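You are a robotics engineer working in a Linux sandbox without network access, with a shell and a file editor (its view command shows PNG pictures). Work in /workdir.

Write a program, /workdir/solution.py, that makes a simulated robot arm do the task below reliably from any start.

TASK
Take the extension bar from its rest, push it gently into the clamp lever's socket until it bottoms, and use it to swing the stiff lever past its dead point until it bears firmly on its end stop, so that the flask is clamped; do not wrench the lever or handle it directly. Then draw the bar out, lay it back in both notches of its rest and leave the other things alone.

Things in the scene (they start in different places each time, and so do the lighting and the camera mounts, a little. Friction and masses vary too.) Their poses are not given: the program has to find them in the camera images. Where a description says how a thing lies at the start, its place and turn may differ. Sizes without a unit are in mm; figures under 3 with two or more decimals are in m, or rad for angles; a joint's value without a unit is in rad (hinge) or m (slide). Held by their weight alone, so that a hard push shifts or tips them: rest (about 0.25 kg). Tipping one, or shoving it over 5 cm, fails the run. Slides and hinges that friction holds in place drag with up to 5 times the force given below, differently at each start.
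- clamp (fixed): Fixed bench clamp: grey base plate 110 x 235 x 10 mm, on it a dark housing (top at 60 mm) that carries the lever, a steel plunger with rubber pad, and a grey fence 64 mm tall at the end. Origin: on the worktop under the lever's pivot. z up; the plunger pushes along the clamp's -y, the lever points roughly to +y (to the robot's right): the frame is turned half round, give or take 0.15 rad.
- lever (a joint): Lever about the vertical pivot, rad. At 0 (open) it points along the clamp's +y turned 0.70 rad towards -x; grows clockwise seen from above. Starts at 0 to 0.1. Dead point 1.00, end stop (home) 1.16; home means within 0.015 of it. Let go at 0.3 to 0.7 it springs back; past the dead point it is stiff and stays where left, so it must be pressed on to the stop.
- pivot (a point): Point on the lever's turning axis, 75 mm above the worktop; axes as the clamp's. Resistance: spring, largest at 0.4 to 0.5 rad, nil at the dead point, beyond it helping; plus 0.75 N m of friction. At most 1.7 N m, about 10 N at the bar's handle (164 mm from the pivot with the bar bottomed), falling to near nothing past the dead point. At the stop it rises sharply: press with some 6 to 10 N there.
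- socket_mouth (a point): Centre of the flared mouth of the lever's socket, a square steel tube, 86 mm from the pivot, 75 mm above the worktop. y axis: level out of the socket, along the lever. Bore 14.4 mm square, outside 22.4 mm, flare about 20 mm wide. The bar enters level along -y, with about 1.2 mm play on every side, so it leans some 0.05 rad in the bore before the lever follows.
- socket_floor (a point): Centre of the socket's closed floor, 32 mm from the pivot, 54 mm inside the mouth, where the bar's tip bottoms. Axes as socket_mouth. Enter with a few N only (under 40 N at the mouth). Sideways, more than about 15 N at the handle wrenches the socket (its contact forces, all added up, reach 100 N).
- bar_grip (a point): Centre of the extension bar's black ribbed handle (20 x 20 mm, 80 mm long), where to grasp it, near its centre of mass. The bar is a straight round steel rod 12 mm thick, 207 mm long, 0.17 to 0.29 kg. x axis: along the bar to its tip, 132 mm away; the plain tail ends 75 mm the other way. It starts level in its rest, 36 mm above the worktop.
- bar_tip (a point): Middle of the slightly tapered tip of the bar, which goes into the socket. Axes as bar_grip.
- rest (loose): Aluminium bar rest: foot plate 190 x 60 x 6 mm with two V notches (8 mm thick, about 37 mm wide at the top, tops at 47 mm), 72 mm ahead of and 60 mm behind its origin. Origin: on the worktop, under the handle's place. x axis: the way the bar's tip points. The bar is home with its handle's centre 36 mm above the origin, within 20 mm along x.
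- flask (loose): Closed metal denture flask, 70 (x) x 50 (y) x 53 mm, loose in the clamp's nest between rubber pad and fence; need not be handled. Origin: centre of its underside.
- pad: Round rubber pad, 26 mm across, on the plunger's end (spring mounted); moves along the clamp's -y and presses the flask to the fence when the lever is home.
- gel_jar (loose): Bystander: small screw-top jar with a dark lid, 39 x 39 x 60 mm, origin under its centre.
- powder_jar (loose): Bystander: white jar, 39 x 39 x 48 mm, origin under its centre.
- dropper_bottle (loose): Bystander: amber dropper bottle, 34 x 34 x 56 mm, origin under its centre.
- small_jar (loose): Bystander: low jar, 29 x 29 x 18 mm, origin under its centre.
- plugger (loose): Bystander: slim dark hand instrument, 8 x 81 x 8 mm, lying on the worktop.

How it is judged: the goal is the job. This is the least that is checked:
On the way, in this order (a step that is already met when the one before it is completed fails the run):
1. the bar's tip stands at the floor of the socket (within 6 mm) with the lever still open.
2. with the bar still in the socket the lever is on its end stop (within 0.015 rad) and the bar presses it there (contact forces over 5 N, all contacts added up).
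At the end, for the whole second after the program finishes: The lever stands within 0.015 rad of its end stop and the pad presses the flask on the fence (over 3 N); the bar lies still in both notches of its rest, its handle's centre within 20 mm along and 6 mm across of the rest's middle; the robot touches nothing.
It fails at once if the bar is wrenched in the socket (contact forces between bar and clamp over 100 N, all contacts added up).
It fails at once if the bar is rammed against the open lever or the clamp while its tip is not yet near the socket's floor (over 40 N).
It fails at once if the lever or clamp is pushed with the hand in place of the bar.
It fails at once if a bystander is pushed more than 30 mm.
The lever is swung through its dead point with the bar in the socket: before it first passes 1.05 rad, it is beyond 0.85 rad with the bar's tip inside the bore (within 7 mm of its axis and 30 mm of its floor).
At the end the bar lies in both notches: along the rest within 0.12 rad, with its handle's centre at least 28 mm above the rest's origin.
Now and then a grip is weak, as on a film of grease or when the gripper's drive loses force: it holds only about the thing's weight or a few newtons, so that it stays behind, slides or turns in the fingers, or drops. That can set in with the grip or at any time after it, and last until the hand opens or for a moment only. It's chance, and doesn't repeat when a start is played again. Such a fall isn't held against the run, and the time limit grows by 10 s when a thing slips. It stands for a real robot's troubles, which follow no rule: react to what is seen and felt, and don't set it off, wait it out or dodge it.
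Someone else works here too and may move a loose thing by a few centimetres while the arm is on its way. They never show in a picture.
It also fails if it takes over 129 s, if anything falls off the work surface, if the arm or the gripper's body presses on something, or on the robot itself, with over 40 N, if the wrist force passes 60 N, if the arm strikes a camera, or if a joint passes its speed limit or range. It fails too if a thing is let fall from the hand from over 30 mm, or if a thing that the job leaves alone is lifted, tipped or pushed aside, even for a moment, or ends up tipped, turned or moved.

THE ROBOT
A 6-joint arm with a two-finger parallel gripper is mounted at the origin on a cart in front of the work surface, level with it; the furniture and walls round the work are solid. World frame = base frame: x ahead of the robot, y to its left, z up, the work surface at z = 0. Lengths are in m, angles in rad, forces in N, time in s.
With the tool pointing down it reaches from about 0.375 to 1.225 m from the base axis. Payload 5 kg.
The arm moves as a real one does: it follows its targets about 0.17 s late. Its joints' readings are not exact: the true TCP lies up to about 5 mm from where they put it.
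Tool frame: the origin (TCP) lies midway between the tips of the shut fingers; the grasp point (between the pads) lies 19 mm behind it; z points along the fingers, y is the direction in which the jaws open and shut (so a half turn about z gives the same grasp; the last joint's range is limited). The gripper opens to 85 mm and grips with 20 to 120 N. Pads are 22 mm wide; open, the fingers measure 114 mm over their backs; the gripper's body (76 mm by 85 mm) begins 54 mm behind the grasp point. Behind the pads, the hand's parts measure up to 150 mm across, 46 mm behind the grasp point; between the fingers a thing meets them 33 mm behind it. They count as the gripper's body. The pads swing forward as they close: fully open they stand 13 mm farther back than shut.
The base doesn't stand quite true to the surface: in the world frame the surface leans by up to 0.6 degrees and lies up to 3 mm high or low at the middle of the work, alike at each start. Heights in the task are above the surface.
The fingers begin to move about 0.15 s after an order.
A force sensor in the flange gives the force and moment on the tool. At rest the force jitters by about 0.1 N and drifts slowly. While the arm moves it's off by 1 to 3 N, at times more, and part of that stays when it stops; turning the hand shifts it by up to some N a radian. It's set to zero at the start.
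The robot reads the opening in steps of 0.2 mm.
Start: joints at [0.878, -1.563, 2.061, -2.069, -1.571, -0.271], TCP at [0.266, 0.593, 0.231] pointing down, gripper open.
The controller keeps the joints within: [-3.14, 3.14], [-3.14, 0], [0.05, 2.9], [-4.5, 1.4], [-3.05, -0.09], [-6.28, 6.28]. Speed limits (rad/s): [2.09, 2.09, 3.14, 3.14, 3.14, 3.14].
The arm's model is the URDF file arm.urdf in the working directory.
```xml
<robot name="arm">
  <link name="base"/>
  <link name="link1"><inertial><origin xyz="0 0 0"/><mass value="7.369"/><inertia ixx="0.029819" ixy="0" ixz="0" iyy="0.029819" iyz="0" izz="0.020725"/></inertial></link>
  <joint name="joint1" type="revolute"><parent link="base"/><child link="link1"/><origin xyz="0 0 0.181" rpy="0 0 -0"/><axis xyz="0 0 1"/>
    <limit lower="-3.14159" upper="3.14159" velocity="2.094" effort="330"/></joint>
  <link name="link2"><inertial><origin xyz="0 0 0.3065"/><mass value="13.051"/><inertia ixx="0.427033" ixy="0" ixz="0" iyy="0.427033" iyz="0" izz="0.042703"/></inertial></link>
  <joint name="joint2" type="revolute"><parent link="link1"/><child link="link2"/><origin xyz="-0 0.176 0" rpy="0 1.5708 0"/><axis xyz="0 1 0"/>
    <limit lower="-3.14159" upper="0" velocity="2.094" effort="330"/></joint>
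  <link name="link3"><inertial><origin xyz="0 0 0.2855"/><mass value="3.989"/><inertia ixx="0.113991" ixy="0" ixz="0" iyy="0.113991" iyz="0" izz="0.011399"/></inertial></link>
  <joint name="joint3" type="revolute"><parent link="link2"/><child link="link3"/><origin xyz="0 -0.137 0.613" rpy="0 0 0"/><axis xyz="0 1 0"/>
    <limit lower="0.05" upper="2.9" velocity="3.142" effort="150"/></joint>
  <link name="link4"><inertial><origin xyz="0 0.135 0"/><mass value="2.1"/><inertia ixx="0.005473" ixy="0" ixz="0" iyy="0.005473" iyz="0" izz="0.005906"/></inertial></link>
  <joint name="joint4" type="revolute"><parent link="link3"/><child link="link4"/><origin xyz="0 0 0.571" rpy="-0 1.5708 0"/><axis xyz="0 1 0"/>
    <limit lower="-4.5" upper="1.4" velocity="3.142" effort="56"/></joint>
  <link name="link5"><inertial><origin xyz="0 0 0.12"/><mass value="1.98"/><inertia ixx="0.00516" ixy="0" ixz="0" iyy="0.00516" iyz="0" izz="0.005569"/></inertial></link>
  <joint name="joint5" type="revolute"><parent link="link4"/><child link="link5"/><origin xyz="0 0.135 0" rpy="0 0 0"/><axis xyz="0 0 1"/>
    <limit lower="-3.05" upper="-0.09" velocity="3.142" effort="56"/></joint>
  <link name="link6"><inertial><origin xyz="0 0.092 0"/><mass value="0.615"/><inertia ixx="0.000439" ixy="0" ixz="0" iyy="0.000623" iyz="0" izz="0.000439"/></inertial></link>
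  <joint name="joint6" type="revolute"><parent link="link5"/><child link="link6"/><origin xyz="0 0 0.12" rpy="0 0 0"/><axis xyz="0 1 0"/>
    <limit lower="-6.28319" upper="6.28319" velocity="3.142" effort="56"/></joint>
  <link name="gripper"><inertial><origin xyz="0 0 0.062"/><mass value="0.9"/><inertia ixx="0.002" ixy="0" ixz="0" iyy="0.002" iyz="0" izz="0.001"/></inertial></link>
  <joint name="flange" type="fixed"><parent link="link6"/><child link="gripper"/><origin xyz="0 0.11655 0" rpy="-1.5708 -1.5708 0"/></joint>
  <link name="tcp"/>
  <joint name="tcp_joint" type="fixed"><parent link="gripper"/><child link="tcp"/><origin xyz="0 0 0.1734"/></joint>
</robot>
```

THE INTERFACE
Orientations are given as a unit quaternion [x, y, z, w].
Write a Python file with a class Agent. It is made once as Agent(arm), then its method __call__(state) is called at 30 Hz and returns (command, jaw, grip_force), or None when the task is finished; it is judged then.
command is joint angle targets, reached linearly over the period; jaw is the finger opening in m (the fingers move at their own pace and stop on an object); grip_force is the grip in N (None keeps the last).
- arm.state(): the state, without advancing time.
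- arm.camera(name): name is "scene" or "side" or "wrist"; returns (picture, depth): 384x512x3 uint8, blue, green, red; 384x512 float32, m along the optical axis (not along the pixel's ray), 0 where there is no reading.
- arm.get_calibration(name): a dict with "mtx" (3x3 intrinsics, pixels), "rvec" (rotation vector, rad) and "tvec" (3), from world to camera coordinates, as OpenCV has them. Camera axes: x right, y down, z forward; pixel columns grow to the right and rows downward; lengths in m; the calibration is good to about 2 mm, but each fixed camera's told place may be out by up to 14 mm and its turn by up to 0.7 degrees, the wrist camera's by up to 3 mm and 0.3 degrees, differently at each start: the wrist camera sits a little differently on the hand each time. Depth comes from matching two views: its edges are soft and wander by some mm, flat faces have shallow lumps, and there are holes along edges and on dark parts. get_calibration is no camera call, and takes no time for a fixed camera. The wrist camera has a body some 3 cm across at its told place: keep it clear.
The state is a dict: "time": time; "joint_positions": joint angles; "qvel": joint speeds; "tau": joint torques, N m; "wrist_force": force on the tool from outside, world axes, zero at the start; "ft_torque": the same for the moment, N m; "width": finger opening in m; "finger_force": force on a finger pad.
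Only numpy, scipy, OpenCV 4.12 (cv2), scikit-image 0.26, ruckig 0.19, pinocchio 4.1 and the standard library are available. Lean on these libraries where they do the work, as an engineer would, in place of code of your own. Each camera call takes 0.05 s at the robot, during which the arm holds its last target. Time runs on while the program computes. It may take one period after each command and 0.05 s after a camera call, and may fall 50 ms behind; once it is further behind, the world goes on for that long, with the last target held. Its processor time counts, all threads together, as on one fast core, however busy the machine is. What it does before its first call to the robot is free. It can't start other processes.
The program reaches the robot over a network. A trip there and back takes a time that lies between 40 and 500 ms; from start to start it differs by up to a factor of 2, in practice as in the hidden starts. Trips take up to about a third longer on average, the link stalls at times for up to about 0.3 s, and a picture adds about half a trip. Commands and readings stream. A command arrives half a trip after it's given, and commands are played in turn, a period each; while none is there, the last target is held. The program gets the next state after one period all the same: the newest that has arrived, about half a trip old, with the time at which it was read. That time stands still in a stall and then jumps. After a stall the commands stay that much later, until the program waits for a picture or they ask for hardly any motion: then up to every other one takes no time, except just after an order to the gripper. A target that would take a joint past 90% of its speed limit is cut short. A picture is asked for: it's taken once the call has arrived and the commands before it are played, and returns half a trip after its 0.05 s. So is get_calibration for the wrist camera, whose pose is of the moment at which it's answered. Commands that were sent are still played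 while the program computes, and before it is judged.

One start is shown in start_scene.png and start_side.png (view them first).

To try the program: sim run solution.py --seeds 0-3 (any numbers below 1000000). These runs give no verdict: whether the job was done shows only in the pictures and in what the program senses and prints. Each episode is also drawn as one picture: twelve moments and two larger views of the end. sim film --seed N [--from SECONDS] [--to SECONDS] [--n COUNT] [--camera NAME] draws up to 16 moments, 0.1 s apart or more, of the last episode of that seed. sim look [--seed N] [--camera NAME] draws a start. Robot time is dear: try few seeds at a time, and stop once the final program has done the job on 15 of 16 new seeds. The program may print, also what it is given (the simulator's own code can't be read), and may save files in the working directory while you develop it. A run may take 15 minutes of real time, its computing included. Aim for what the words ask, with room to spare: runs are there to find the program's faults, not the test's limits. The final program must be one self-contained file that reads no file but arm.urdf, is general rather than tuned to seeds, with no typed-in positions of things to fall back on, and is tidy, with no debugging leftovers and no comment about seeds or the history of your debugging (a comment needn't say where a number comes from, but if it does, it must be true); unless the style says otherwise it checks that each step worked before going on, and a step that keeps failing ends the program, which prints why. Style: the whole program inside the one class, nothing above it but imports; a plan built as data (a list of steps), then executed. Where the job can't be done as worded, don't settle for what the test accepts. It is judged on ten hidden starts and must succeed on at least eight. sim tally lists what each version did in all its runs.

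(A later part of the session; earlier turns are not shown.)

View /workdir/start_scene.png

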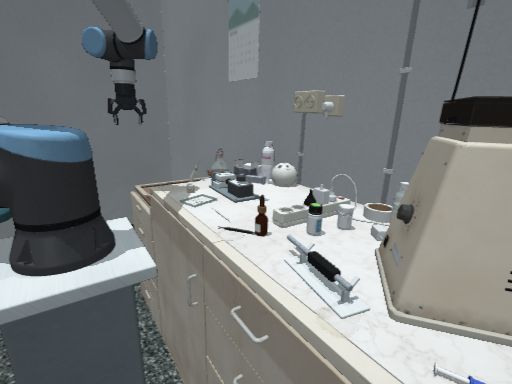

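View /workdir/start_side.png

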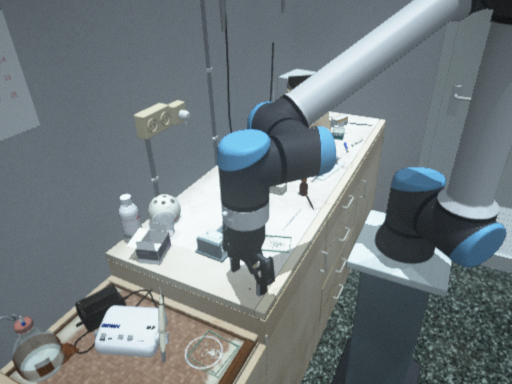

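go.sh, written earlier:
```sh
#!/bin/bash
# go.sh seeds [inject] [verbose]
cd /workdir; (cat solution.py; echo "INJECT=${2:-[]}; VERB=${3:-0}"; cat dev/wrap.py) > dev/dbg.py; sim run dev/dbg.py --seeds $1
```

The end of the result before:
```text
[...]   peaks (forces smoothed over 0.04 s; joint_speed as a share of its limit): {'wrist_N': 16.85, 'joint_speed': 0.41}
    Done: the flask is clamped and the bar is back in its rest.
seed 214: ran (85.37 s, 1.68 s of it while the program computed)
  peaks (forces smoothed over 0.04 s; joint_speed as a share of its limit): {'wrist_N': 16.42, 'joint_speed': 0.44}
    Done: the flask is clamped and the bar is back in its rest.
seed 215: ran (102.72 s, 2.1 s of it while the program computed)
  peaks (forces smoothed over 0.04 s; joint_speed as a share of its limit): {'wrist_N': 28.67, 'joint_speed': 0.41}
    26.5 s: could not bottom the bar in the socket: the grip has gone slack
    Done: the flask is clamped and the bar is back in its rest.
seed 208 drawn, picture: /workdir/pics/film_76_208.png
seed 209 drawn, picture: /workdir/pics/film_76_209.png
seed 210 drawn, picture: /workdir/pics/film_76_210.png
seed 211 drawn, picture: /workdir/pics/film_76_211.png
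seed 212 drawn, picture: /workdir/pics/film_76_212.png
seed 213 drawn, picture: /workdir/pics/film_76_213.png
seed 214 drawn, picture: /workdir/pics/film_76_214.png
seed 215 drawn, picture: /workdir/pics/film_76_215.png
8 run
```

```bash
cd /workdir; for s in 201 206 209; do dev/go.sh $s | grep -e align -e file -e lean; done; python3 dev/ov.py data/r2[678].pkl | grep ' 0.069'
cat > dev/mp2.py <<'E'
import sys; sys.path.insert(0,'dev'); sys.path.insert(0,'.')
from u import *
from solution import Agent
a=Agent(None);o=[]
for fn in sys.argv[1:]:
  P=[];C=[]
  for im,dp,_,st,tag,mount,K,hold,clamp in pickle.load(open(fn,'rb'))[0][1:]:
    a.intrinsics=K;a.mount=pin.SE3(mount);v,u=np.mgrid[:384,:512];a.rays=np.stack([u,v,u*0+1],-1)@np.linalg.inv(K).T
    a.clamp=pin.SE3(clamp);V=a.make_view(im,dp,pin.SE3(fk(st['joint_positions'])));P.append(np.c_[V.points[V.solid][:,:2],V.height[V.solid]]);C.append(im[V.solid])
  _,h=top(np.vstack(P),np.vstack(C),.33,.83,-.26,.2,.0008,0.03,.12);pt=lambda p:(int((.2-p[1])/.0008),int((.83-p[0])/.0008))
  for an in (.05,1.16):cv2.line(h,pt(a.lever(an).translation),pt(a.lever(an).act(np.array([-.3,0,0]))),(255,255,255),1)
  cv2.polylines(h,[np.array([pt(a.lever(an).act(np.array([-.239,0,0]))) for an in np.linspace(.05,1.2,40)])],False,(255,255,255));o.append(h)
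cv2.imwrite('m.png',np.hstack(o))
E
python3 dev/mp2.py data/r2[678].pkl; sim film --seed 215 --from 25.5 --to 38 --n 12 --camera scene
```

View /workdir/m.png

View /workdir/pics/film_76_215.png

```text
      [4.2-9.0] align the camera: C(565.5 105.5 1.7 y1.808 p0.010) a=0.072
      [13.3-13.3] find a clear way for the bar: tilt 0.0 lean(0.0, 0.0) gap 29.8
    file 26
      [4.2-9.0] align the camera: C(611.9 92.8 0.3 y1.307 p0.010) a=0.054
    file 27
      [4.2-9.0] align the camera: C(632.0 117.4 3.8 y1.567 p0.011) a=0.007
      [13.5-13.5] find a clear way for the bar: tilt 0.3 lean(0.0, 0.0) gap 17.9
    file 28
data/r26.pkl 0.069 [234.7232 235.0061 235.5881 236.2281] [ 0.6157 -0.1248  0.0688]
data/r26.pkl 0.069 [234.2271 235.0742 235.2334 235.8706] [ 0.6163 -0.1248  0.0691]
data/r27.pkl 0.069 [209.9536 210.4696 211.4528 212.7928] [ 0.6536 -0.1142  0.0826]
data/r27.pkl 0.069 [208.1069 208.2345 208.5048 209.2962] [ 0.652  -0.1122  0.0765]
data/r28.pkl 0.069 [231.4051 231.5279 231.9525 232.6161] [ 0.657  -0.1136  0.0829]
data/r28.pkl 0.069 [229.9464 230.0447 230.3556 231.0838] [ 0.6546 -0.1124  0.0818]
picture: /workdir/pics/part_5_215.png
```

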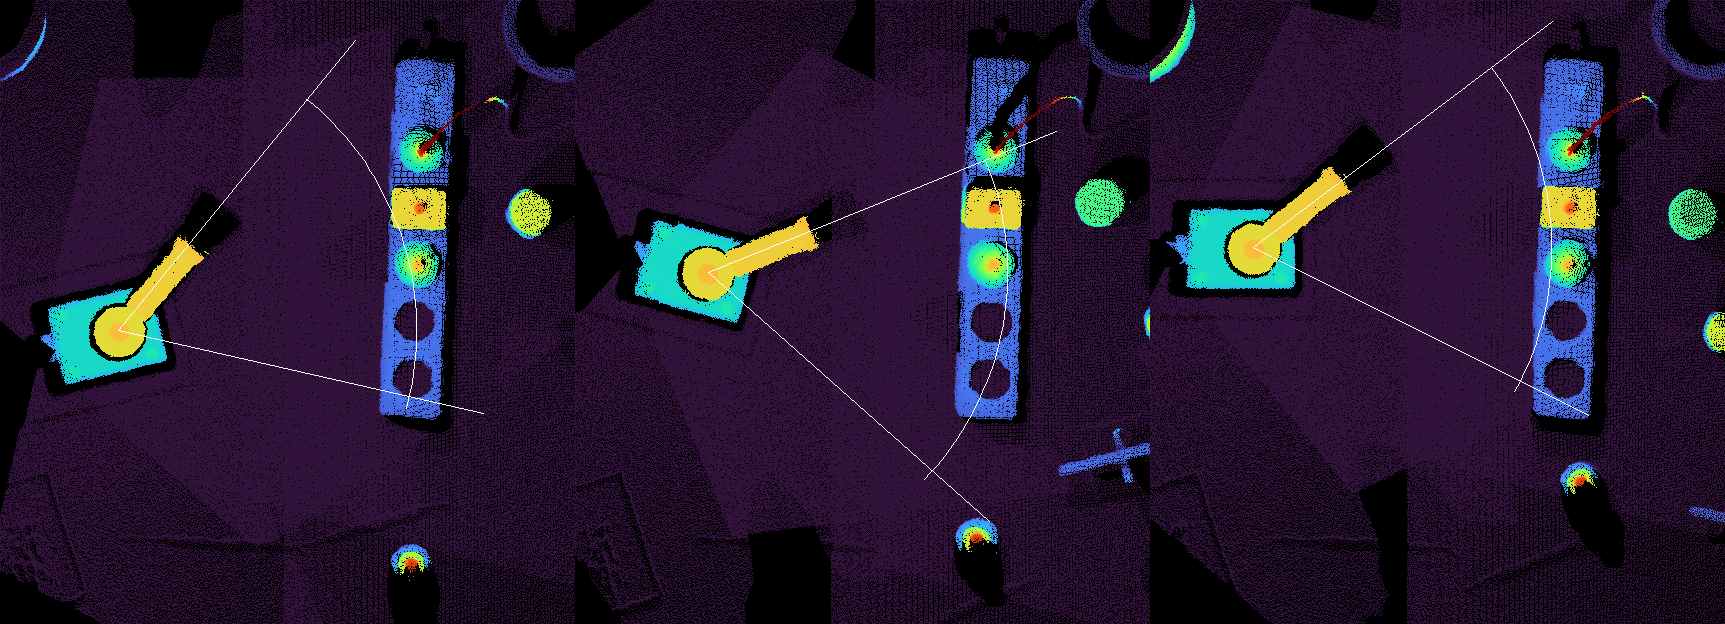

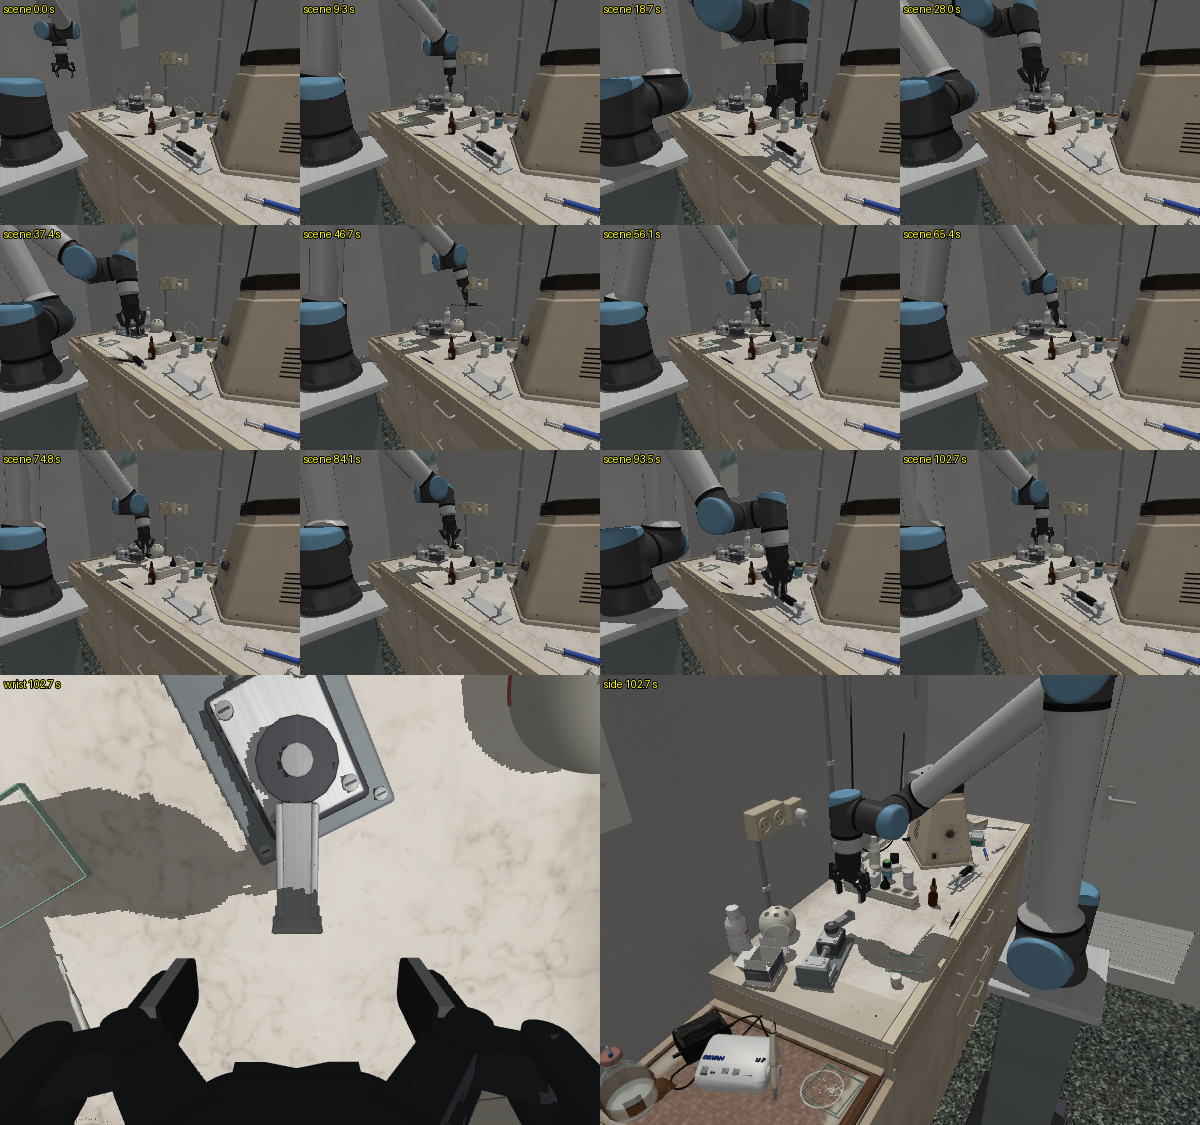

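```bash
cd /workdir; sim film --seed 215 --from 26 --to 44 --n 12 --camera wrist
```

View /workdir/pics/part_6_215.png

```text
picture: /workdir/pics/part_6_215.png
```

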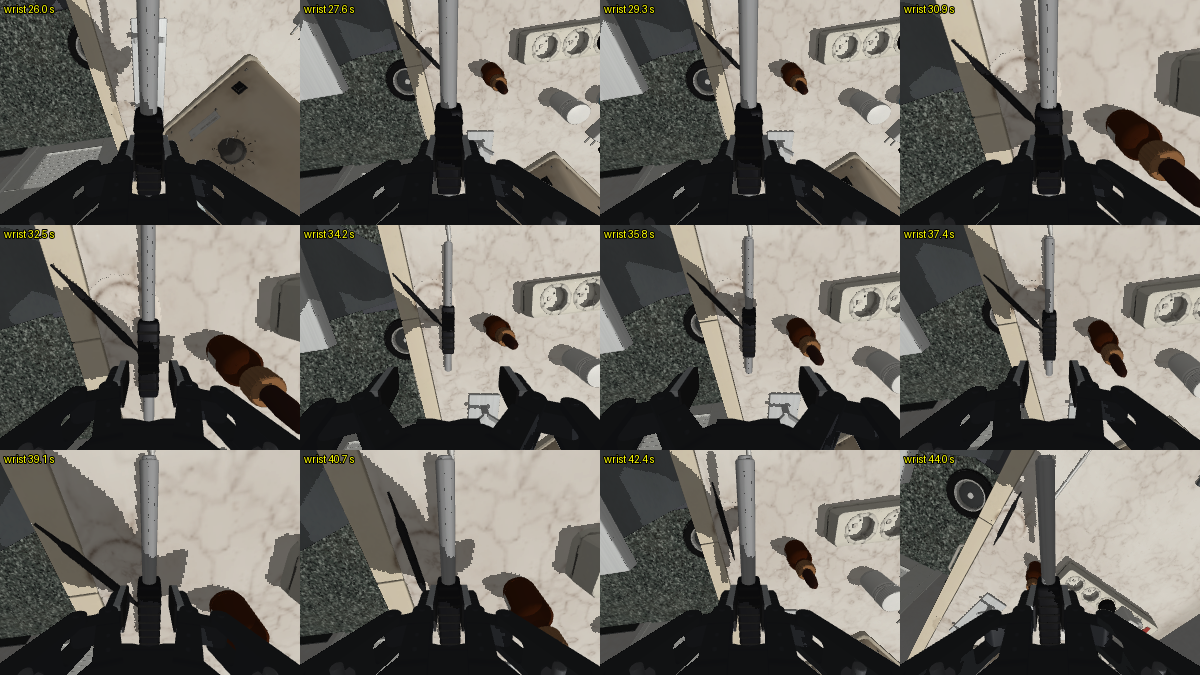

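```bash
cd /workdir; PYTHONPATH=dev python3 - <<'E'
from ed import *
rep('''        points = view.points[view.solid & (view.height > -0.01)]
        np.fmax.at(self.clutter, self.cells(points[:, :2]), points[:, 2])
''','''        seen = view.solid & (view.height > -0.01)
        heights = np.where(self.raised(view), np.maximum(view.height, self.LOW_THING), 0.0)
        np.fmax.at(self.clutter, self.cells(view.points[seen][:, :2]), heights[seen])
''')
rep('''    def cells(self, xy):''','''    @staticmethod
    def raised(view):
        """The pixels on anything that lies on the worktop, however slim."""
        return view.solid & (cv2.medianBlur(view.height, 3) > 0.003)

    def cells(self, xy):''')
rep("(225, 400), 0.004\n","(225, 400), 0.004\n    LOW_THING = 0.025        # even the flattest thing is mapped as this high, so that it is kept clear of\n")
rep("tops = view.points[view.solid & (view.height > 0.012)]","tops = view.points[self.raised(view)]")
rep('''        height = self.under_bar(self.obstacles(0.05), routes[:, best]).max() + 0.035 + droop
''','''        # Small things may have been moved since they were mapped, so they get the wider berth.
        heights = np.maximum(self.obstacles(0.02), np.minimum(self.obstacles(0.05), 0.11))
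        height = self.under_bar(heights, routes[:, best]).max() + 0.035 + droop
''')
cut("        offsets = np.array(list(product(steps","        bench = min(",'''        offsets = np.array(list(product(steps, steps, np.arange(-1.6, 1.7, 0.2))))
        places = here + offsets
        crowding = sum(self.under_bar(self.obstacles(margin, unseen=0.1), places).max(axis=1) > 0
                       for margin in (0.02, 0.035, 0.05))
        wrists = np.column_stack([places[:, :2], np.full(len(places), 0.34)])
        crowding += 3 * np.isfinite(self.surroundings.query(wrists, distance_upper_bound=0.10)[0])
        x, y, yaw = places[np.argmin(crowding + np.linalg.norm(offsets * [1, 1, 0.1], axis=1))]
''')
rep("steps = np.arange(-0.3, 0.3, 0.02)","steps = np.arange(-0.4, 0.4, 0.02)")
save()
E
cat > dev/cs.py <<'E'
import sys,time; sys.path.insert(0,'dev'); sys.path.insert(0,'.')
from u import *
from solution import Agent,spatial
o=[]
d=pickle.load(open('data/e0.pkl','rb'));im,dp,cal=d['scene'];OV=cloud(dp,cal['mtx'],campose(cal))[Agent.smooth(dp,.04)];OV=OV[(OV[:,2]>.2)&(OV[:,2]<.55)]
for fn in sys.argv[1:]:
  a=Agent(None);a.surroundings=spatial.KDTree(OV)
  for im,dp,_,st,tag,mount,K,hold,clamp in pickle.load(open(fn,'rb'))[0]:
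    if not tag.startswith(('find the clamp','survey','find the rest')): continue
    a.intrinsics=K;a.mount=pin.SE3(mount);v,u=np.mgrid[:384,:512];a.rays=np.stack([u,v,u*0+1],-1)@np.linalg.inv(K).T
    V=a.make_view(im,dp,pin.SE3(fk(st['joint_positions'])))
    def look(): 
        return V
        yield
    a.look=look;a.travel=lambda g:[];list(a.survey(0,0))
    if clamp is not None:a.clamp=pin.SE3(clamp)
    if tag=='find the rest':b=a.spot_bar(V);a.rest=a.fit_rest(V,b)
  h=cv2.applyColorMap((np.clip(np.nan_to_num(a.clutter)/.12,0,1)*255).astype(np.uint8),cv2.COLORMAP_TURBO);h[np.isnan(a.clutter)]=90
  h=cv2.resize(h,None,fx=2,fy=2,interpolation=0);pt=lambda p:(int((p[1]+.8)/.002),int((p[0]-.1)/.002))
  def draw(s,c): cv2.line(h,pt(s.act(np.array([-.075,0,0]))),pt(s.act(np.array([.132,0,0]))),c,2)
  for b in (a.rest*a.frame(.1),a.in_socket(.05,-.012),a.in_socket(1.16,-.012)):
    a.bar=b;t0=time.time();draw(a.clear_spot(),(255,255,255));t=time.time()-t0
  a.hold=(a.frame(z=-.019)*a.DOWN).inverse();ps=[];a.move=lambda g,v:ps.append(g*a.hold) or []
  for s,g in ((a.rest*a.frame(z=.06),a.in_socket(.05,-.012)),(a.in_socket(1.16,-.012),a.rest*a.frame(.02,0,.036))):
    ps.clear();a.target=s*a.hold.inverse();list(a.carry(g));cv2.polylines(h,[np.array([pt(p.translation) for p in ps])],False,(255,0,255));print(fn,round(ps[-1].translation[2],3),round(t,2))
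  o.append(h[40:420,100:620][::-1,::-1])
cv2.imwrite('m.png',np.vstack([np.hstack(o[:3]),np.hstack(o[3:])]))
E
python3 dev/cs.py data/r1[6-9].pkl data/r22.pkl data/r25.pkl; python3 dev/grips.py data/r1[6-9].pkl | awk '{print $2,$(NF-4),$(NF-3),$(NF-2),$(NF-1),$NF}' | tr '\n' ';'
```

View /workdir/m.png

```text
data/r16.pkl 0.127 0.39
data/r16.pkl 0.139 0.39
data/r17.pkl 0.145 0.53
data/r17.pkl 0.145 0.53
data/r18.pkl 0.137 0.59
data/r18.pkl 0.086 0.59
data/r19.pkl 0.137 0.5
data/r19.pkl 0.123 0.5
data/r22.pkl 0.166 0.4
data/r22.pkl 0.111 0.4
data/r25.pkl 0.145 0.37
data/r25.pkl 0.122 0.37
15.1 0. , 0. , -0.019]));17.2 0. , 0. , -0.019]));18.9 0. , 0. , -0.019]));30.5 0. , 0. , -0.0059]));32.7 0. , 0. , -0.0065]));67.1 0. , 0. , -0.019]));68.9 0. , 0. , -0.019]));85.2 0. , 0. , -0.019]));87.1 0. , 0. , -0.019]));111.4 0. , 0. , -0.006]));113.3 0. , 0. , -0.0064]));16.3 array([ 0.015, 0. , -0.019]));18.6 0. , 0. , -0.019]));20.5 0. , 0. , -0.019]));72.6 0. , 0. , -0.007]));75.4 0. , 0. , -0.0075]));16.6 array([ 0.015, 0. , -0.019]));19.1 0. , 0. , -0.019]));21.1 0. , 0. , -0.019]));31.1 0. , 0. , -0.019]));33.1 0. , 0. , -0.019]));70.3 0. , 0. , -0.019]));72.3 0. , 0. , -0.019]));13.9 0. , 0. , -0.019]));15.9 0. , 0. , -0.019]));17.6 0. , 0. , -0.019]));27.9 0.028 , 0. , -0.0058]));29.9 0.028 , 0. , -0.0065]));73.7 0. , 0. , -0.019]));75.5 0. , 0. , -0.019]));87.8 0. , 0. , -0.0062]));89.6 0. , 0. , -0.0065]));
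```

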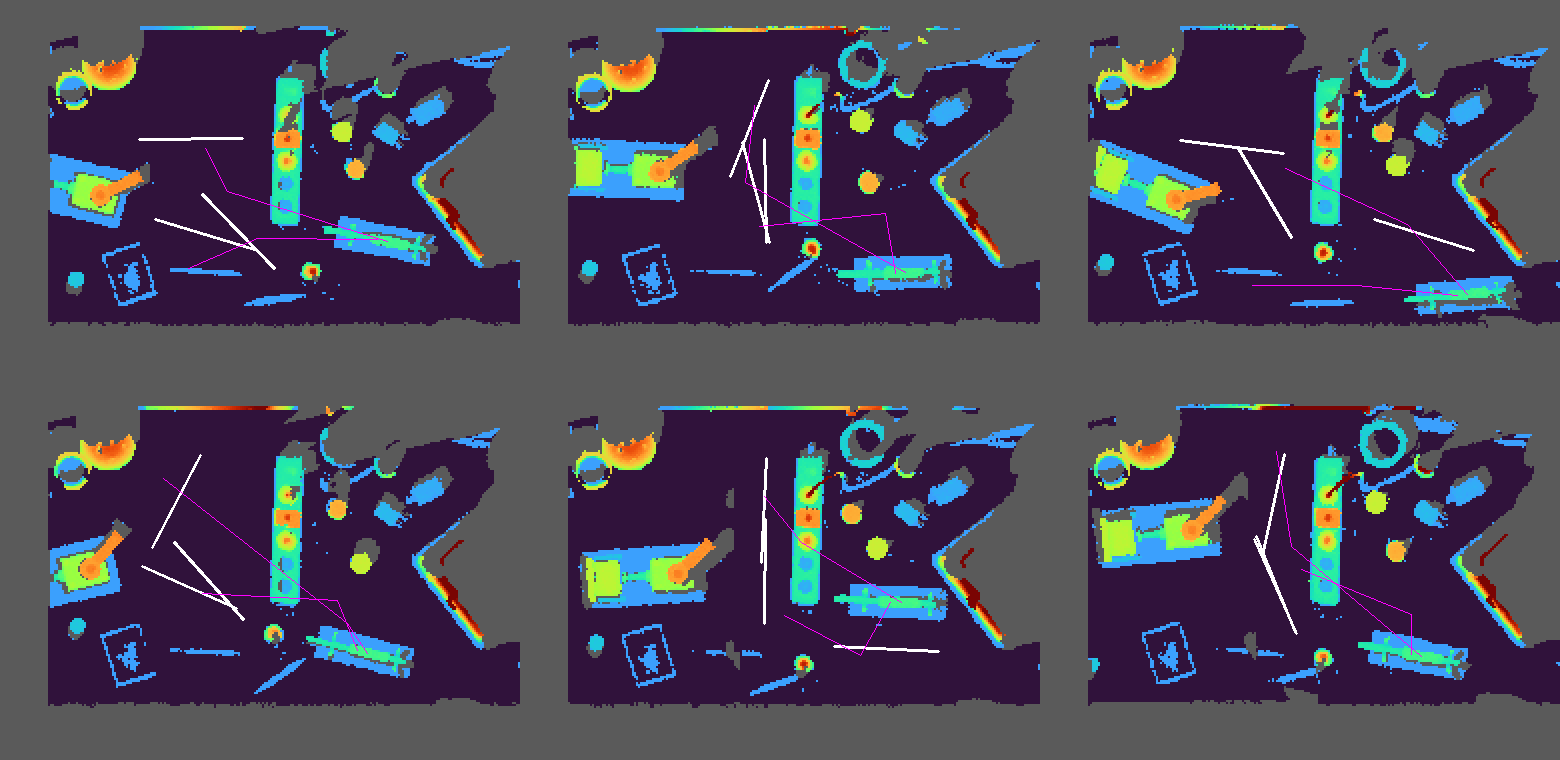

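```bash
cd /workdir; PYTHONPATH=dev python3 - <<'E'
from ed import *
rep("return view.solid & (cv2.medianBlur(view.height, 3) > 0.003)","return ndimage.binary_opening(view.solid & (cv2.medianBlur(view.height, 3) > 0.003))")
save()
w=open('dev/wrap.py').read()
w=w.replace("        try: r=super().__call__(st)\n","        if s.over and s.over[1]<0 and st['time']<s.over[0]: st=dict(st,finger_force=10.)\n        try: r=super().__call__(st)\n").replace("and r[1]==0:","and r[1]==0 and s.over[1]>0:")
open('dev/wrap.py','w').write(w)
E
dev/go.sh 215 '[("bottom",1.8,.4,-1)]'; dev/go.sh 207; ls data | tail -15
```

```text
seed 215: ran (103.59 s, 3.04 s of it while the program computed)
  peaks (forces smoothed over 0.04 s; joint_speed as a share of its limit): {'wrist_N': 15.04, 'joint_speed': 0.41}
  printed:
      [0.9-4.1] find the clamp: C(625.1 205.6 0.6 y1.841 p0.006) a=0.077
      [4.1-8.7] align the camera: C(626.7 205.5 0.5 y1.841 p0.004) a=0.072
      [13.1-13.8] find a clear way for the bar: tilt 0.2 lean(0.0, 0.0) gap 15.0 tilt 0.2 lean(0.0, -0.04) gap 77.3 tilt 0.2 lean(0.0, 0.0) gap 32.7
      [13.8-16.3] find the rest: B(399.2 -398.2 30.3 y1.399 p-0.003) R(399.1 -398.9 -4.7 y1.406 p0.005)
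      [16.3-20.6] find the bar: B(398.9 -398.4 30.2 y1.404 p0.005) R(398.5 -399.3 -5.5 y1.401 p0.005) grip[ -3.8   0.  -18.6]
    file 29
      [20.6-24.6] take the bar: H(0.4 0.3 -19.0 y0.001 p-0.202)
    INJECT 26.4
      [24.6-26.6] bottom the bar in the socket: tilt 0.2 lean(0.0, 0.0) gap 15.0
    26.6 s: could not bottom the bar in the socket: the grip has gone slack
      [26.6-35.6] free the hand: H(0.3 0.5 -19.1 y-0.003 p-0.202) R(399.4 -398.4 -4.8 y1.405 p0.004)
      [35.6-39.4] find the bar: B(456.2 -49.4 8.5 y0.827 p0.002) RNone grip[-3.8  0.  -3.9]
      [39.4-43.4] take the bar: H(3.6 0.2 -4.3 y0.002 p-0.197)
      [43.4-63.8] bottom the bar in the socket: tilt 0.2 lean(0.0, 0.0) gap 15.0 H(3.2 0.1 -4.4 y0.003 p-0.196) H(3.4 0.2 -4.4 y0.002 p-0.196) H(3.4 0.0 -4.4 y0.004 p-0.197) give 0.0 F[0.1 0.1 1.1] touch True left 3.6 H(3.4 0.1 -4.5 y0.004 p-0.194)
      [63.8-77.6] swing the lever home: tilt 0.2 lean(0.0, -0.04) gap 77.3 sock 1.163 H(3.4 0.3 -4.5 y0.002 p-0.194) peak tq 1.96 H 14.5 Mz -0.31 sum~53 base 0.57 press 1.27 H 10.3 at 1.201
      [77.6-84.8] draw the bar out: tilt 0.2 lean(0.0, 0.0) gap 32.7 H(3.4 -0.0 -4.4 y0.006 p-0.196) give 0.0 F[0.1 0.1 1.2] H(3.4 0.2 -4.4 y0.002 p-0.196)
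      [84.8-97.7] lay the bar in its rest: H(3.3 0.1 -4.4 y0.002 p-0.196) R(398.8 -398.6 -5.6 y1.403 p0.005) H(3.5 0.0 -4.4 y0.003 p-0.197) R(399.2 -398.8 -5.9 y1.403 p0.005) touch True left 3.0 R(398.6 -398.8 -5.4 y1.403 p0.005) B(399.0 -399.1 30.1 y1.407 p0.007)
      [97.7-101.9] inspect the lever: C(626.3 205.8 0.3 y1.841 p0.006) a=1.160
    Done: the flask is clamped and the bar is back in its rest.
seed 215 drawn, picture: /workdir/pics/film_80_215.png
1 run
seed 207: ran (76.6 s, 1.39 s of it while the program computed)
  peaks (forces smoothed over 0.04 s; joint_speed as a share of its limit): {'wrist_N': 20.58, 'joint_speed': 0.42}
  printed:
      [0.8-3.8] find the clamp: C(551.3 162.4 3.0 y1.597 p0.011) a=0.054
      [3.8-8.2] align the camera: C(553.8 158.0 2.3 y1.597 p0.009) a=0.053
      [12.3-12.5] find a clear way for the bar: tilt 0.0 lean(0.0, 0.0) gap 45.4 tilt 0.0 lean(0.0, -0.04) gap 39.4 tilt 0.0 lean(0.0, 0.0) gap 25.2
      [12.5-14.6] find the rest: B(431.9 -228.0 32.7 y1.632 p0.000) R(431.9 -227.8 -0.6 y1.630 p0.011)
      [14.6-18.4] find the bar: B(432.7 -228.9 33.4 y1.631 p0.014) R(432.8 -228.4 -1.6 y1.634 p0.011) grip[ 28.   0. -19.]
    file 30
      [18.4-22.3] take the bar: H(-28.0 -0.1 -18.6 y0.003 p-0.002)
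      [22.3-41.2] bottom the bar in the socket: tilt 0.0 lean(0.0, 0.0) gap 45.4 H(-28.1 -0.1 -18.7 y0.003 p-0.000) H(-27.8 0.3 -18.6 y-0.002 p-0.001) H(-28.0 -0.0 -18.8 y0.002 p0.000) give 0.0 F[0.1 0.1 1. ] touch True left 3.0 H(-28.1 -0.7 -18.7 y0.014 p-0.001)
      [41.2-53.7] swing the lever home: tilt 0.0 lean(0.0, -0.04) gap 39.4 sock 1.160 H(-28.0 -0.6 -18.7 y0.013 p-0.000) peak tq 1.99 H 18.3 Mz 0.53 sum~44 base 0.59 press 1.21 H 12.3 at 1.190
      [53.7-60.6] draw the bar out: tilt 0.0 lean(0.0, 0.0) gap 25.2 H(-28.1 -0.0 -18.6 y0.002 p-0.002) give 0.0 F[0.1 0.1 0.6] H(-27.9 -0.0 -18.8 y0.003 p-0.001)
      [60.6-72.5] lay the bar in its rest: H(-28.2 -0.0 -18.8 y0.002 p0.000) R(432.9 -228.3 -2.0 y1.627 p0.011) H(-27.9 0.2 -18.7 y0.000 p-0.002) R(432.6 -228.7 -2.2 y1.622 p0.011) touch True left 2.3 R(432.6 -228.2 -1.5 y1.626 p0.011) B(432.9 -229.5 34.2 y1.628 p0.007)
      [72.5-75.0] inspect the lever: C(553.6 158.1 2.4 y1.597 p0.012) a=1.161
    Done: the flask is clamped and the bar is back in its rest.
seed 207 drawn, picture: /workdir/pics/film_81_207.png
1 run
r25.pkl
r26.pkl
r27.pkl
r28.pkl
r29.pkl
r30.pkl
x1
x2
x3
x4
x5
x6
x7
x8
x9
```

```bash
cd /workdir; python3 dev/pl.py data/r30.pkl 14 24 >/dev/null
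```

View /workdir/m2.png

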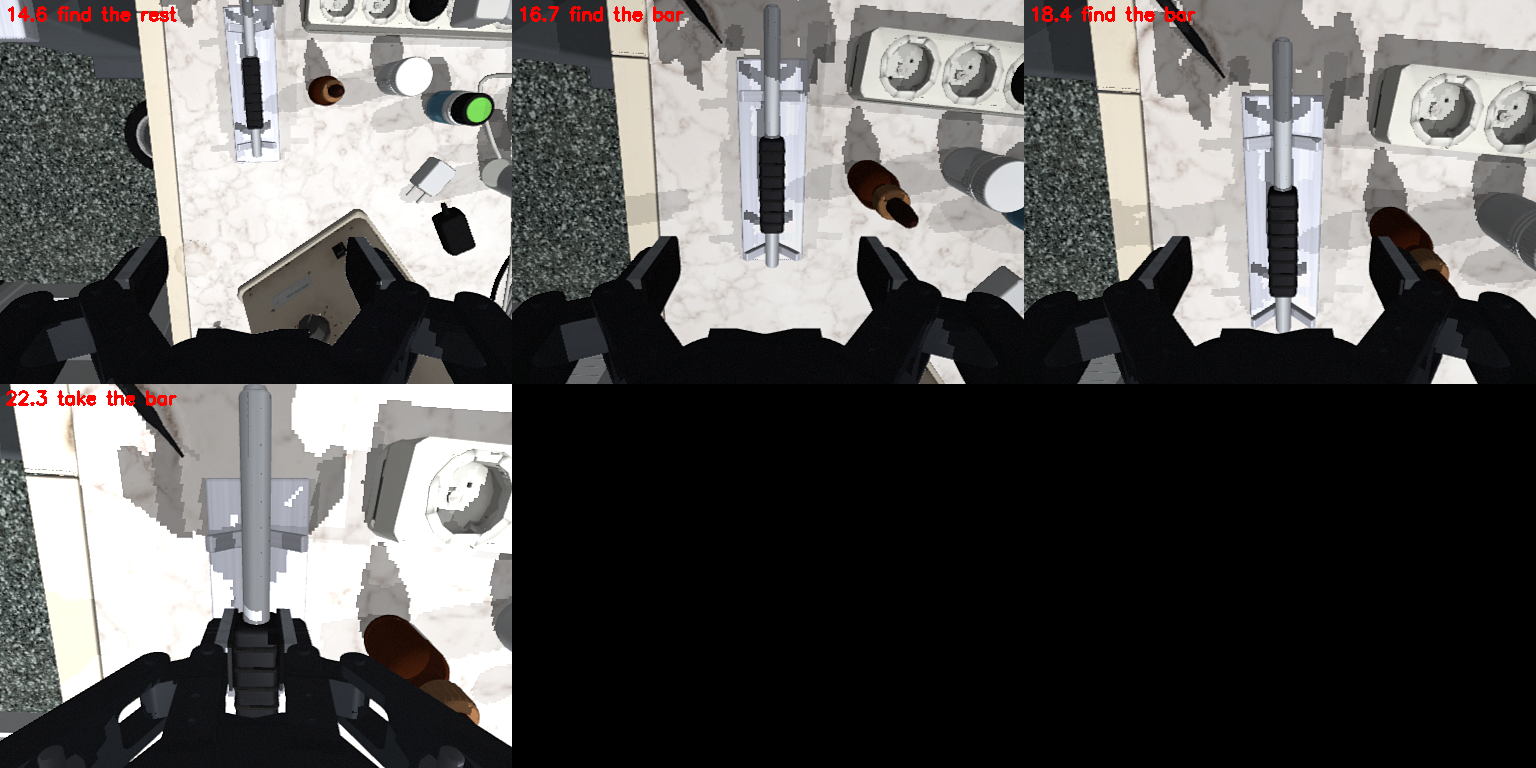

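```bash
cd /workdir; awk 'length>120' solution.py; python3 -m py_compile solution.py && sim run solution.py --seeds 300-307 | grep -v -e printed:; sim run solution.py --seeds 308-315 | grep -v -e printed:
```

```text
seed 300: ran (101.22 s, 2.22 s of it while the program computed)
  peaks (forces smoothed over 0.04 s; joint_speed as a share of its limit): {'wrist_N': 12.67, 'joint_speed': 0.54}
    26.1 s: could not bottom the bar in the socket: the bar has slid 3.5 mm and turned 0.07 rad in the fingers
    Done: the flask is clamped and the bar is back in its rest.
seed 301: ran (13.85 s, 0.36 s of it while the program computed)
  peaks (forces smoothed over 0.04 s; joint_speed as a share of its limit): {'wrist_N': 1.1, 'joint_speed': 0.42}
    12.2 s: could not find a clear way for the bar: something stands in the arc that the bar must sweep
    Giving up: the job is not done.
seed 302: ran (85.23 s, 1.48 s of it while the program computed)
  peaks (forces smoothed over 0.04 s; joint_speed as a share of its limit): {'wrist_N': 15.6, 'joint_speed': 0.41}
    Done: the flask is clamped and the bar is back in its rest.
seed 303: ran (82.51 s, 1.31 s of it while the program computed)
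  peaks (forces smoothed over 0.04 s; joint_speed as a share of its limit): {'wrist_N': 15.65, 'joint_speed': 0.42}
    Done: the flask is clamped and the bar is back in its rest.
seed 304: ran (81.62 s, 1.62 s of it while the program computed)
  peaks (forces smoothed over 0.04 s; joint_speed as a share of its limit): {'wrist_N': 15.64, 'joint_speed': 0.41}
    Done: the flask is clamped and the bar is back in its rest.
seed 305: stopped at 46.46 s: the force at the wrist passed 60 N (46.46 s, 0.73 s of it while the program computed)
  peaks (forces smoothed over 0.04 s; joint_speed as a share of its limit): {'wrist_N': 61.24, 'joint_speed': 0.43}
seed 306: ran (83.75 s, 1.68 s of it while the program computed)
  peaks (forces smoothed over 0.04 s; joint_speed as a share of its limit): {'wrist_N': 15.1, 'joint_speed': 0.41}
    Done: the flask is clamped and the bar is back in its rest.
seed 307: ran (80.57 s, 1.67 s of it while the program computed)
  peaks (forces smoothed over 0.04 s; joint_speed as a share of its limit): {'wrist_N': 15.14, 'joint_speed': 0.47}
    Done: the flask is clamped and the bar is back in its rest.
seed 300 drawn, picture: /workdir/pics/film_89_300.png
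seed 301 drawn, picture: /workdir/pics/film_89_301.png
seed 302 drawn, picture: /workdir/pics/film_89_302.png
seed 303 drawn, picture: /workdir/pics/film_89_303.png
seed 304 drawn, picture: /workdir/pics/film_89_304.png
seed 305 drawn, picture: /workdir/pics/film_89_305.png
seed 306 drawn, picture: /workdir/pics/film_89_306.png
seed 307 drawn, picture: /workdir/pics/film_89_307.png
8 run
seed 308: ran (80.26 s, 1.44 s of it while the program computed)
  peaks (forces smoothed over 0.04 s; joint_speed as a share of its limit): {'wrist_N': 16.34, 'joint_speed': 0.57}
    Done: the flask is clamped and the bar is back in its rest.
seed 309: ran (15.58 s, 0.24 s of it while the program computed)
  peaks (forces smoothed over 0.04 s; joint_speed as a share of its limit): {'wrist_N': 1.09, 'joint_speed': 0.41}
    13.9 s: could not find a clear way for the bar: something stands in the arc that the bar must sweep
    Giving up: the job is not done.
seed 310: ran (86.95 s, 1.46 s of it while the program computed)
  peaks (forces smoothed over 0.04 s; joint_speed as a share of its limit): {'wrist_N': 15.42, 'joint_speed': 0.43}
    Done: the flask is clamped and the bar is back in its rest.
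seed 311: ran (81.23 s, 1.38 s of it while the program computed)
  peaks (forces smoothed over 0.04 s; joint_speed as a share of its limit): {'wrist_N': 16.35, 'joint_speed': 0.43}
    Done: the flask is clamped and the bar is back in its rest.
seed 312: ran (22.02 s, 0.88 s of it while the program computed)
  peaks (forces smoothed over 0.04 s; joint_speed as a share of its limit): {'wrist_N': 1.09, 'joint_speed': 0.42}
    20.1 s: could not find a clear way for the bar: something stands in the arc that the bar must sweep
    Giving up: the job is not done.
seed 313: ran (80.98 s, 1.57 s of it while the program computed)
  peaks (forces smoothed over 0.04 s; joint_speed as a share of its limit): {'wrist_N': 15.99, 'joint_speed': 0.42}
    Done: the flask is clamped and the bar is back in its rest.
seed 314: ran (79.92 s, 1.39 s of it while the program computed)
  peaks (forces smoothed over 0.04 s; joint_speed as a share of its limit): {'wrist_N': 16.25, 'joint_speed': 0.41}
    Done: the flask is clamped and the bar is back in its rest.
seed 315: ran (83.04 s, 1.11 s of it while the program computed)
  peaks (forces smoothed over 0.04 s; joint_speed as a share of its limit): {'wrist_N': 15.97, 'joint_speed': 0.42}
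    Done: the flask is clamped and the bar is back in its rest.
seed 308 drawn, picture: /workdir/pics/film_97_308.png
seed 309 drawn, picture: /workdir/pics/film_97_309.png
seed 310 drawn, picture: /workdir/pics/film_97_310.png
seed 311 drawn, picture: /workdir/pics/film_97_311.png
seed 312 drawn, picture: /workdir/pics/film_97_312.png
seed 313 drawn, picture: /workdir/pics/film_97_313.png
seed 314 drawn, picture: /workdir/pics/film_97_314.png
seed 315 drawn, picture: /workdir/pics/film_97_315.png
8 run
```

```bash
cd /workdir; sim film --seed 305 --from 44.5 --to 46.5 --n 8 --camera wrist; for s in 301 309 312; do dev/go.sh $s | grep -e align -e file -e lean -e clamp; done
```

View /workdir/pics/film_89_305.png

```text
picture: /workdir/pics/part_7_305.png
      [0.7-3.7] find the clamp: C(600.9 105.2 0.8 y1.401 p0.010) a=-0.004
      [3.7-8.2] align the camera: C(603.2 103.1 0.6 y1.401 p0.009) a=0.003
      [12.2-12.2] find a clear way for the bar: tilt 0.0 lean(0.12, 0.02) gap 13.4
    file 31
      [1.1-4.3] find the clamp: C(546.5 134.3 2.9 y1.634 p0.006) a=0.075
      [4.3-9.6] align the camera: C(547.7 131.1 1.5 y1.634 p0.006) a=0.081
      [14.3-14.3] find a clear way for the bar: tilt 0.0 lean(0.0, 0.0) gap 26.5
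    file 32
      [0.8-11.4] find the clamp: C(646.2 103.9 2.4 y1.544 p0.012) a=0.068
      [11.4-15.9] align the camera: C(644.2 102.0 2.3 y1.544 p0.013) a=0.074
      [20.6-20.6] find a clear way for the bar: tilt 0.0 lean(0.06, 0.08) gap 13.9
    file 33
```

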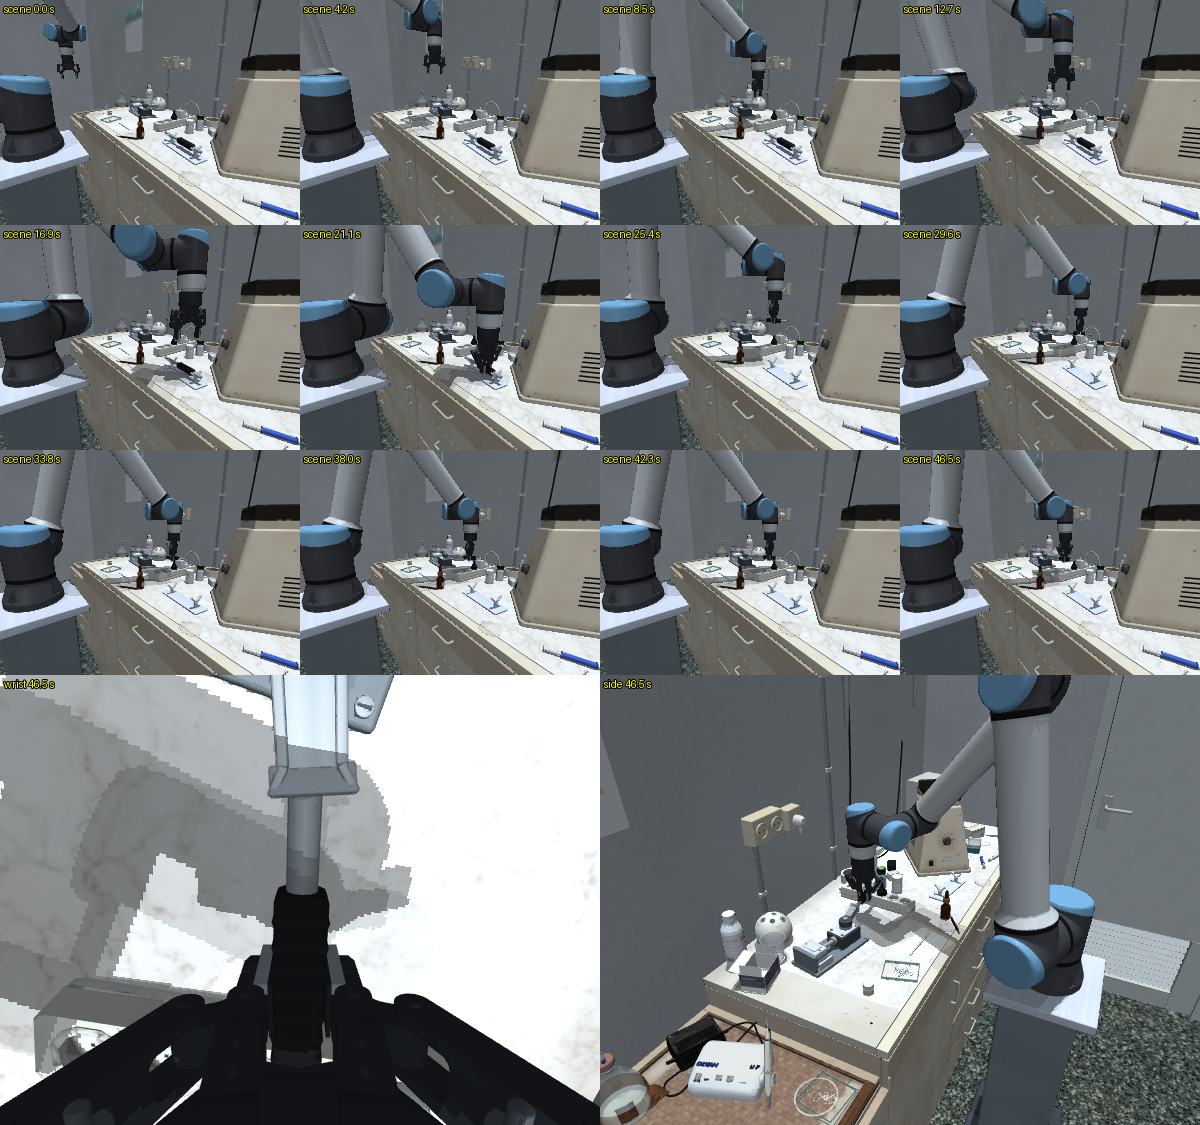

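```bash
cd /workdir; (cat solution.py; echo "INJECT=[]; VERB=0; SHIFT=0"; sed 's/super().make_plan()\]/super().make_plan()[:5]]/' dev/wrap.py) > dev/pre.py; sim run dev/pre.py --seeds 305 | grep -e align -e file -e lean; python3 dev/ov.py data/r3[1-4].pkl | grep ' 0.069'; python3 dev/mp2.py data/r3[1-4].pkl
```

View /workdir/m.png

```text
      [3.8-8.3] align the camera: C(614.3 122.9 1.0 y1.398 p0.009) a=0.008
      [12.5-12.5] find a clear way for the bar: tilt 0.0 lean(0.0, 0.0) gap 15.3
    file 34
data/r31.pkl 0.069 [222.7432 223.6073 224.3236 225.4094] [ 0.6543 -0.1153  0.0831]
data/r31.pkl 0.069 [220.612  221.0409 221.3461 222.0575] [ 0.65   -0.1135  0.0709]
data/r32.pkl 0.069 [233.9237 234.3254 234.7143 235.0834] [ 0.4438 -0.0795  0.069 ]
data/r32.pkl 0.069 [235.441  235.6643 236.2693 237.2417] [ 0.442  -0.0802  0.0759]
data/r33.pkl 0.069 [215.5882 215.7058 216.299  217.0827] [ 0.6556 -0.1145  0.0839]
data/r33.pkl 0.069 [214.6863 214.897  215.4334 216.1114] [ 0.6507 -0.1138  0.0783]
data/r34.pkl 0.069 [239.1892 239.5364 240.073  240.7759] [ 0.6548 -0.1138  0.0821]
data/r34.pkl 0.069 [238.0587 238.2332 238.4021 238.7025] [ 0.6525 -0.1128  0.0711]
Traceback (most recent call last):
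  File "/workdir/dev/mp2.py", line 9, in <module>
    a.clamp=pin.SE3(clamp);V=a.make_view(im,dp,pin.SE3(fk(st['joint_positions'])));P.append(np.c_[V.points[V.solid][:,:2],V.height[V.solid]]);C.append(im[V.solid])
            ~~~~~~~^^^^^^^
Boost.Python.ArgumentError: Python argument types in
    SE3.__init__(SE3, NoneType)
did not match C++ signature:
    __init__(boost::python::api::object, pinocchio::SE3Tpl<double, 0> clone)
    __init__(boost::python::api::object, pinocchio::SE3Tpl<double, 0> clone)
    __init__(_object* self, pinocchio::SE3Tpl<double, 0> clone)
    __init__(_object* self, Eigen::Matrix<double, 4, 4, 0, 4, 4> array)
    __init__(_object* self, int int)
    __init__(_object* self, Eigen::Quaternion<double, 0> quat, Eigen::Matrix<double, 3, 1, 0, 3, 1> translation)
    __init__(_object* self, Eigen::Matrix<double, 3, 3, 0, 3, 3> rotation, Eigen::Matrix<double, 3, 1, 0, 3, 1> translation)
    __init__(_object* self)
```

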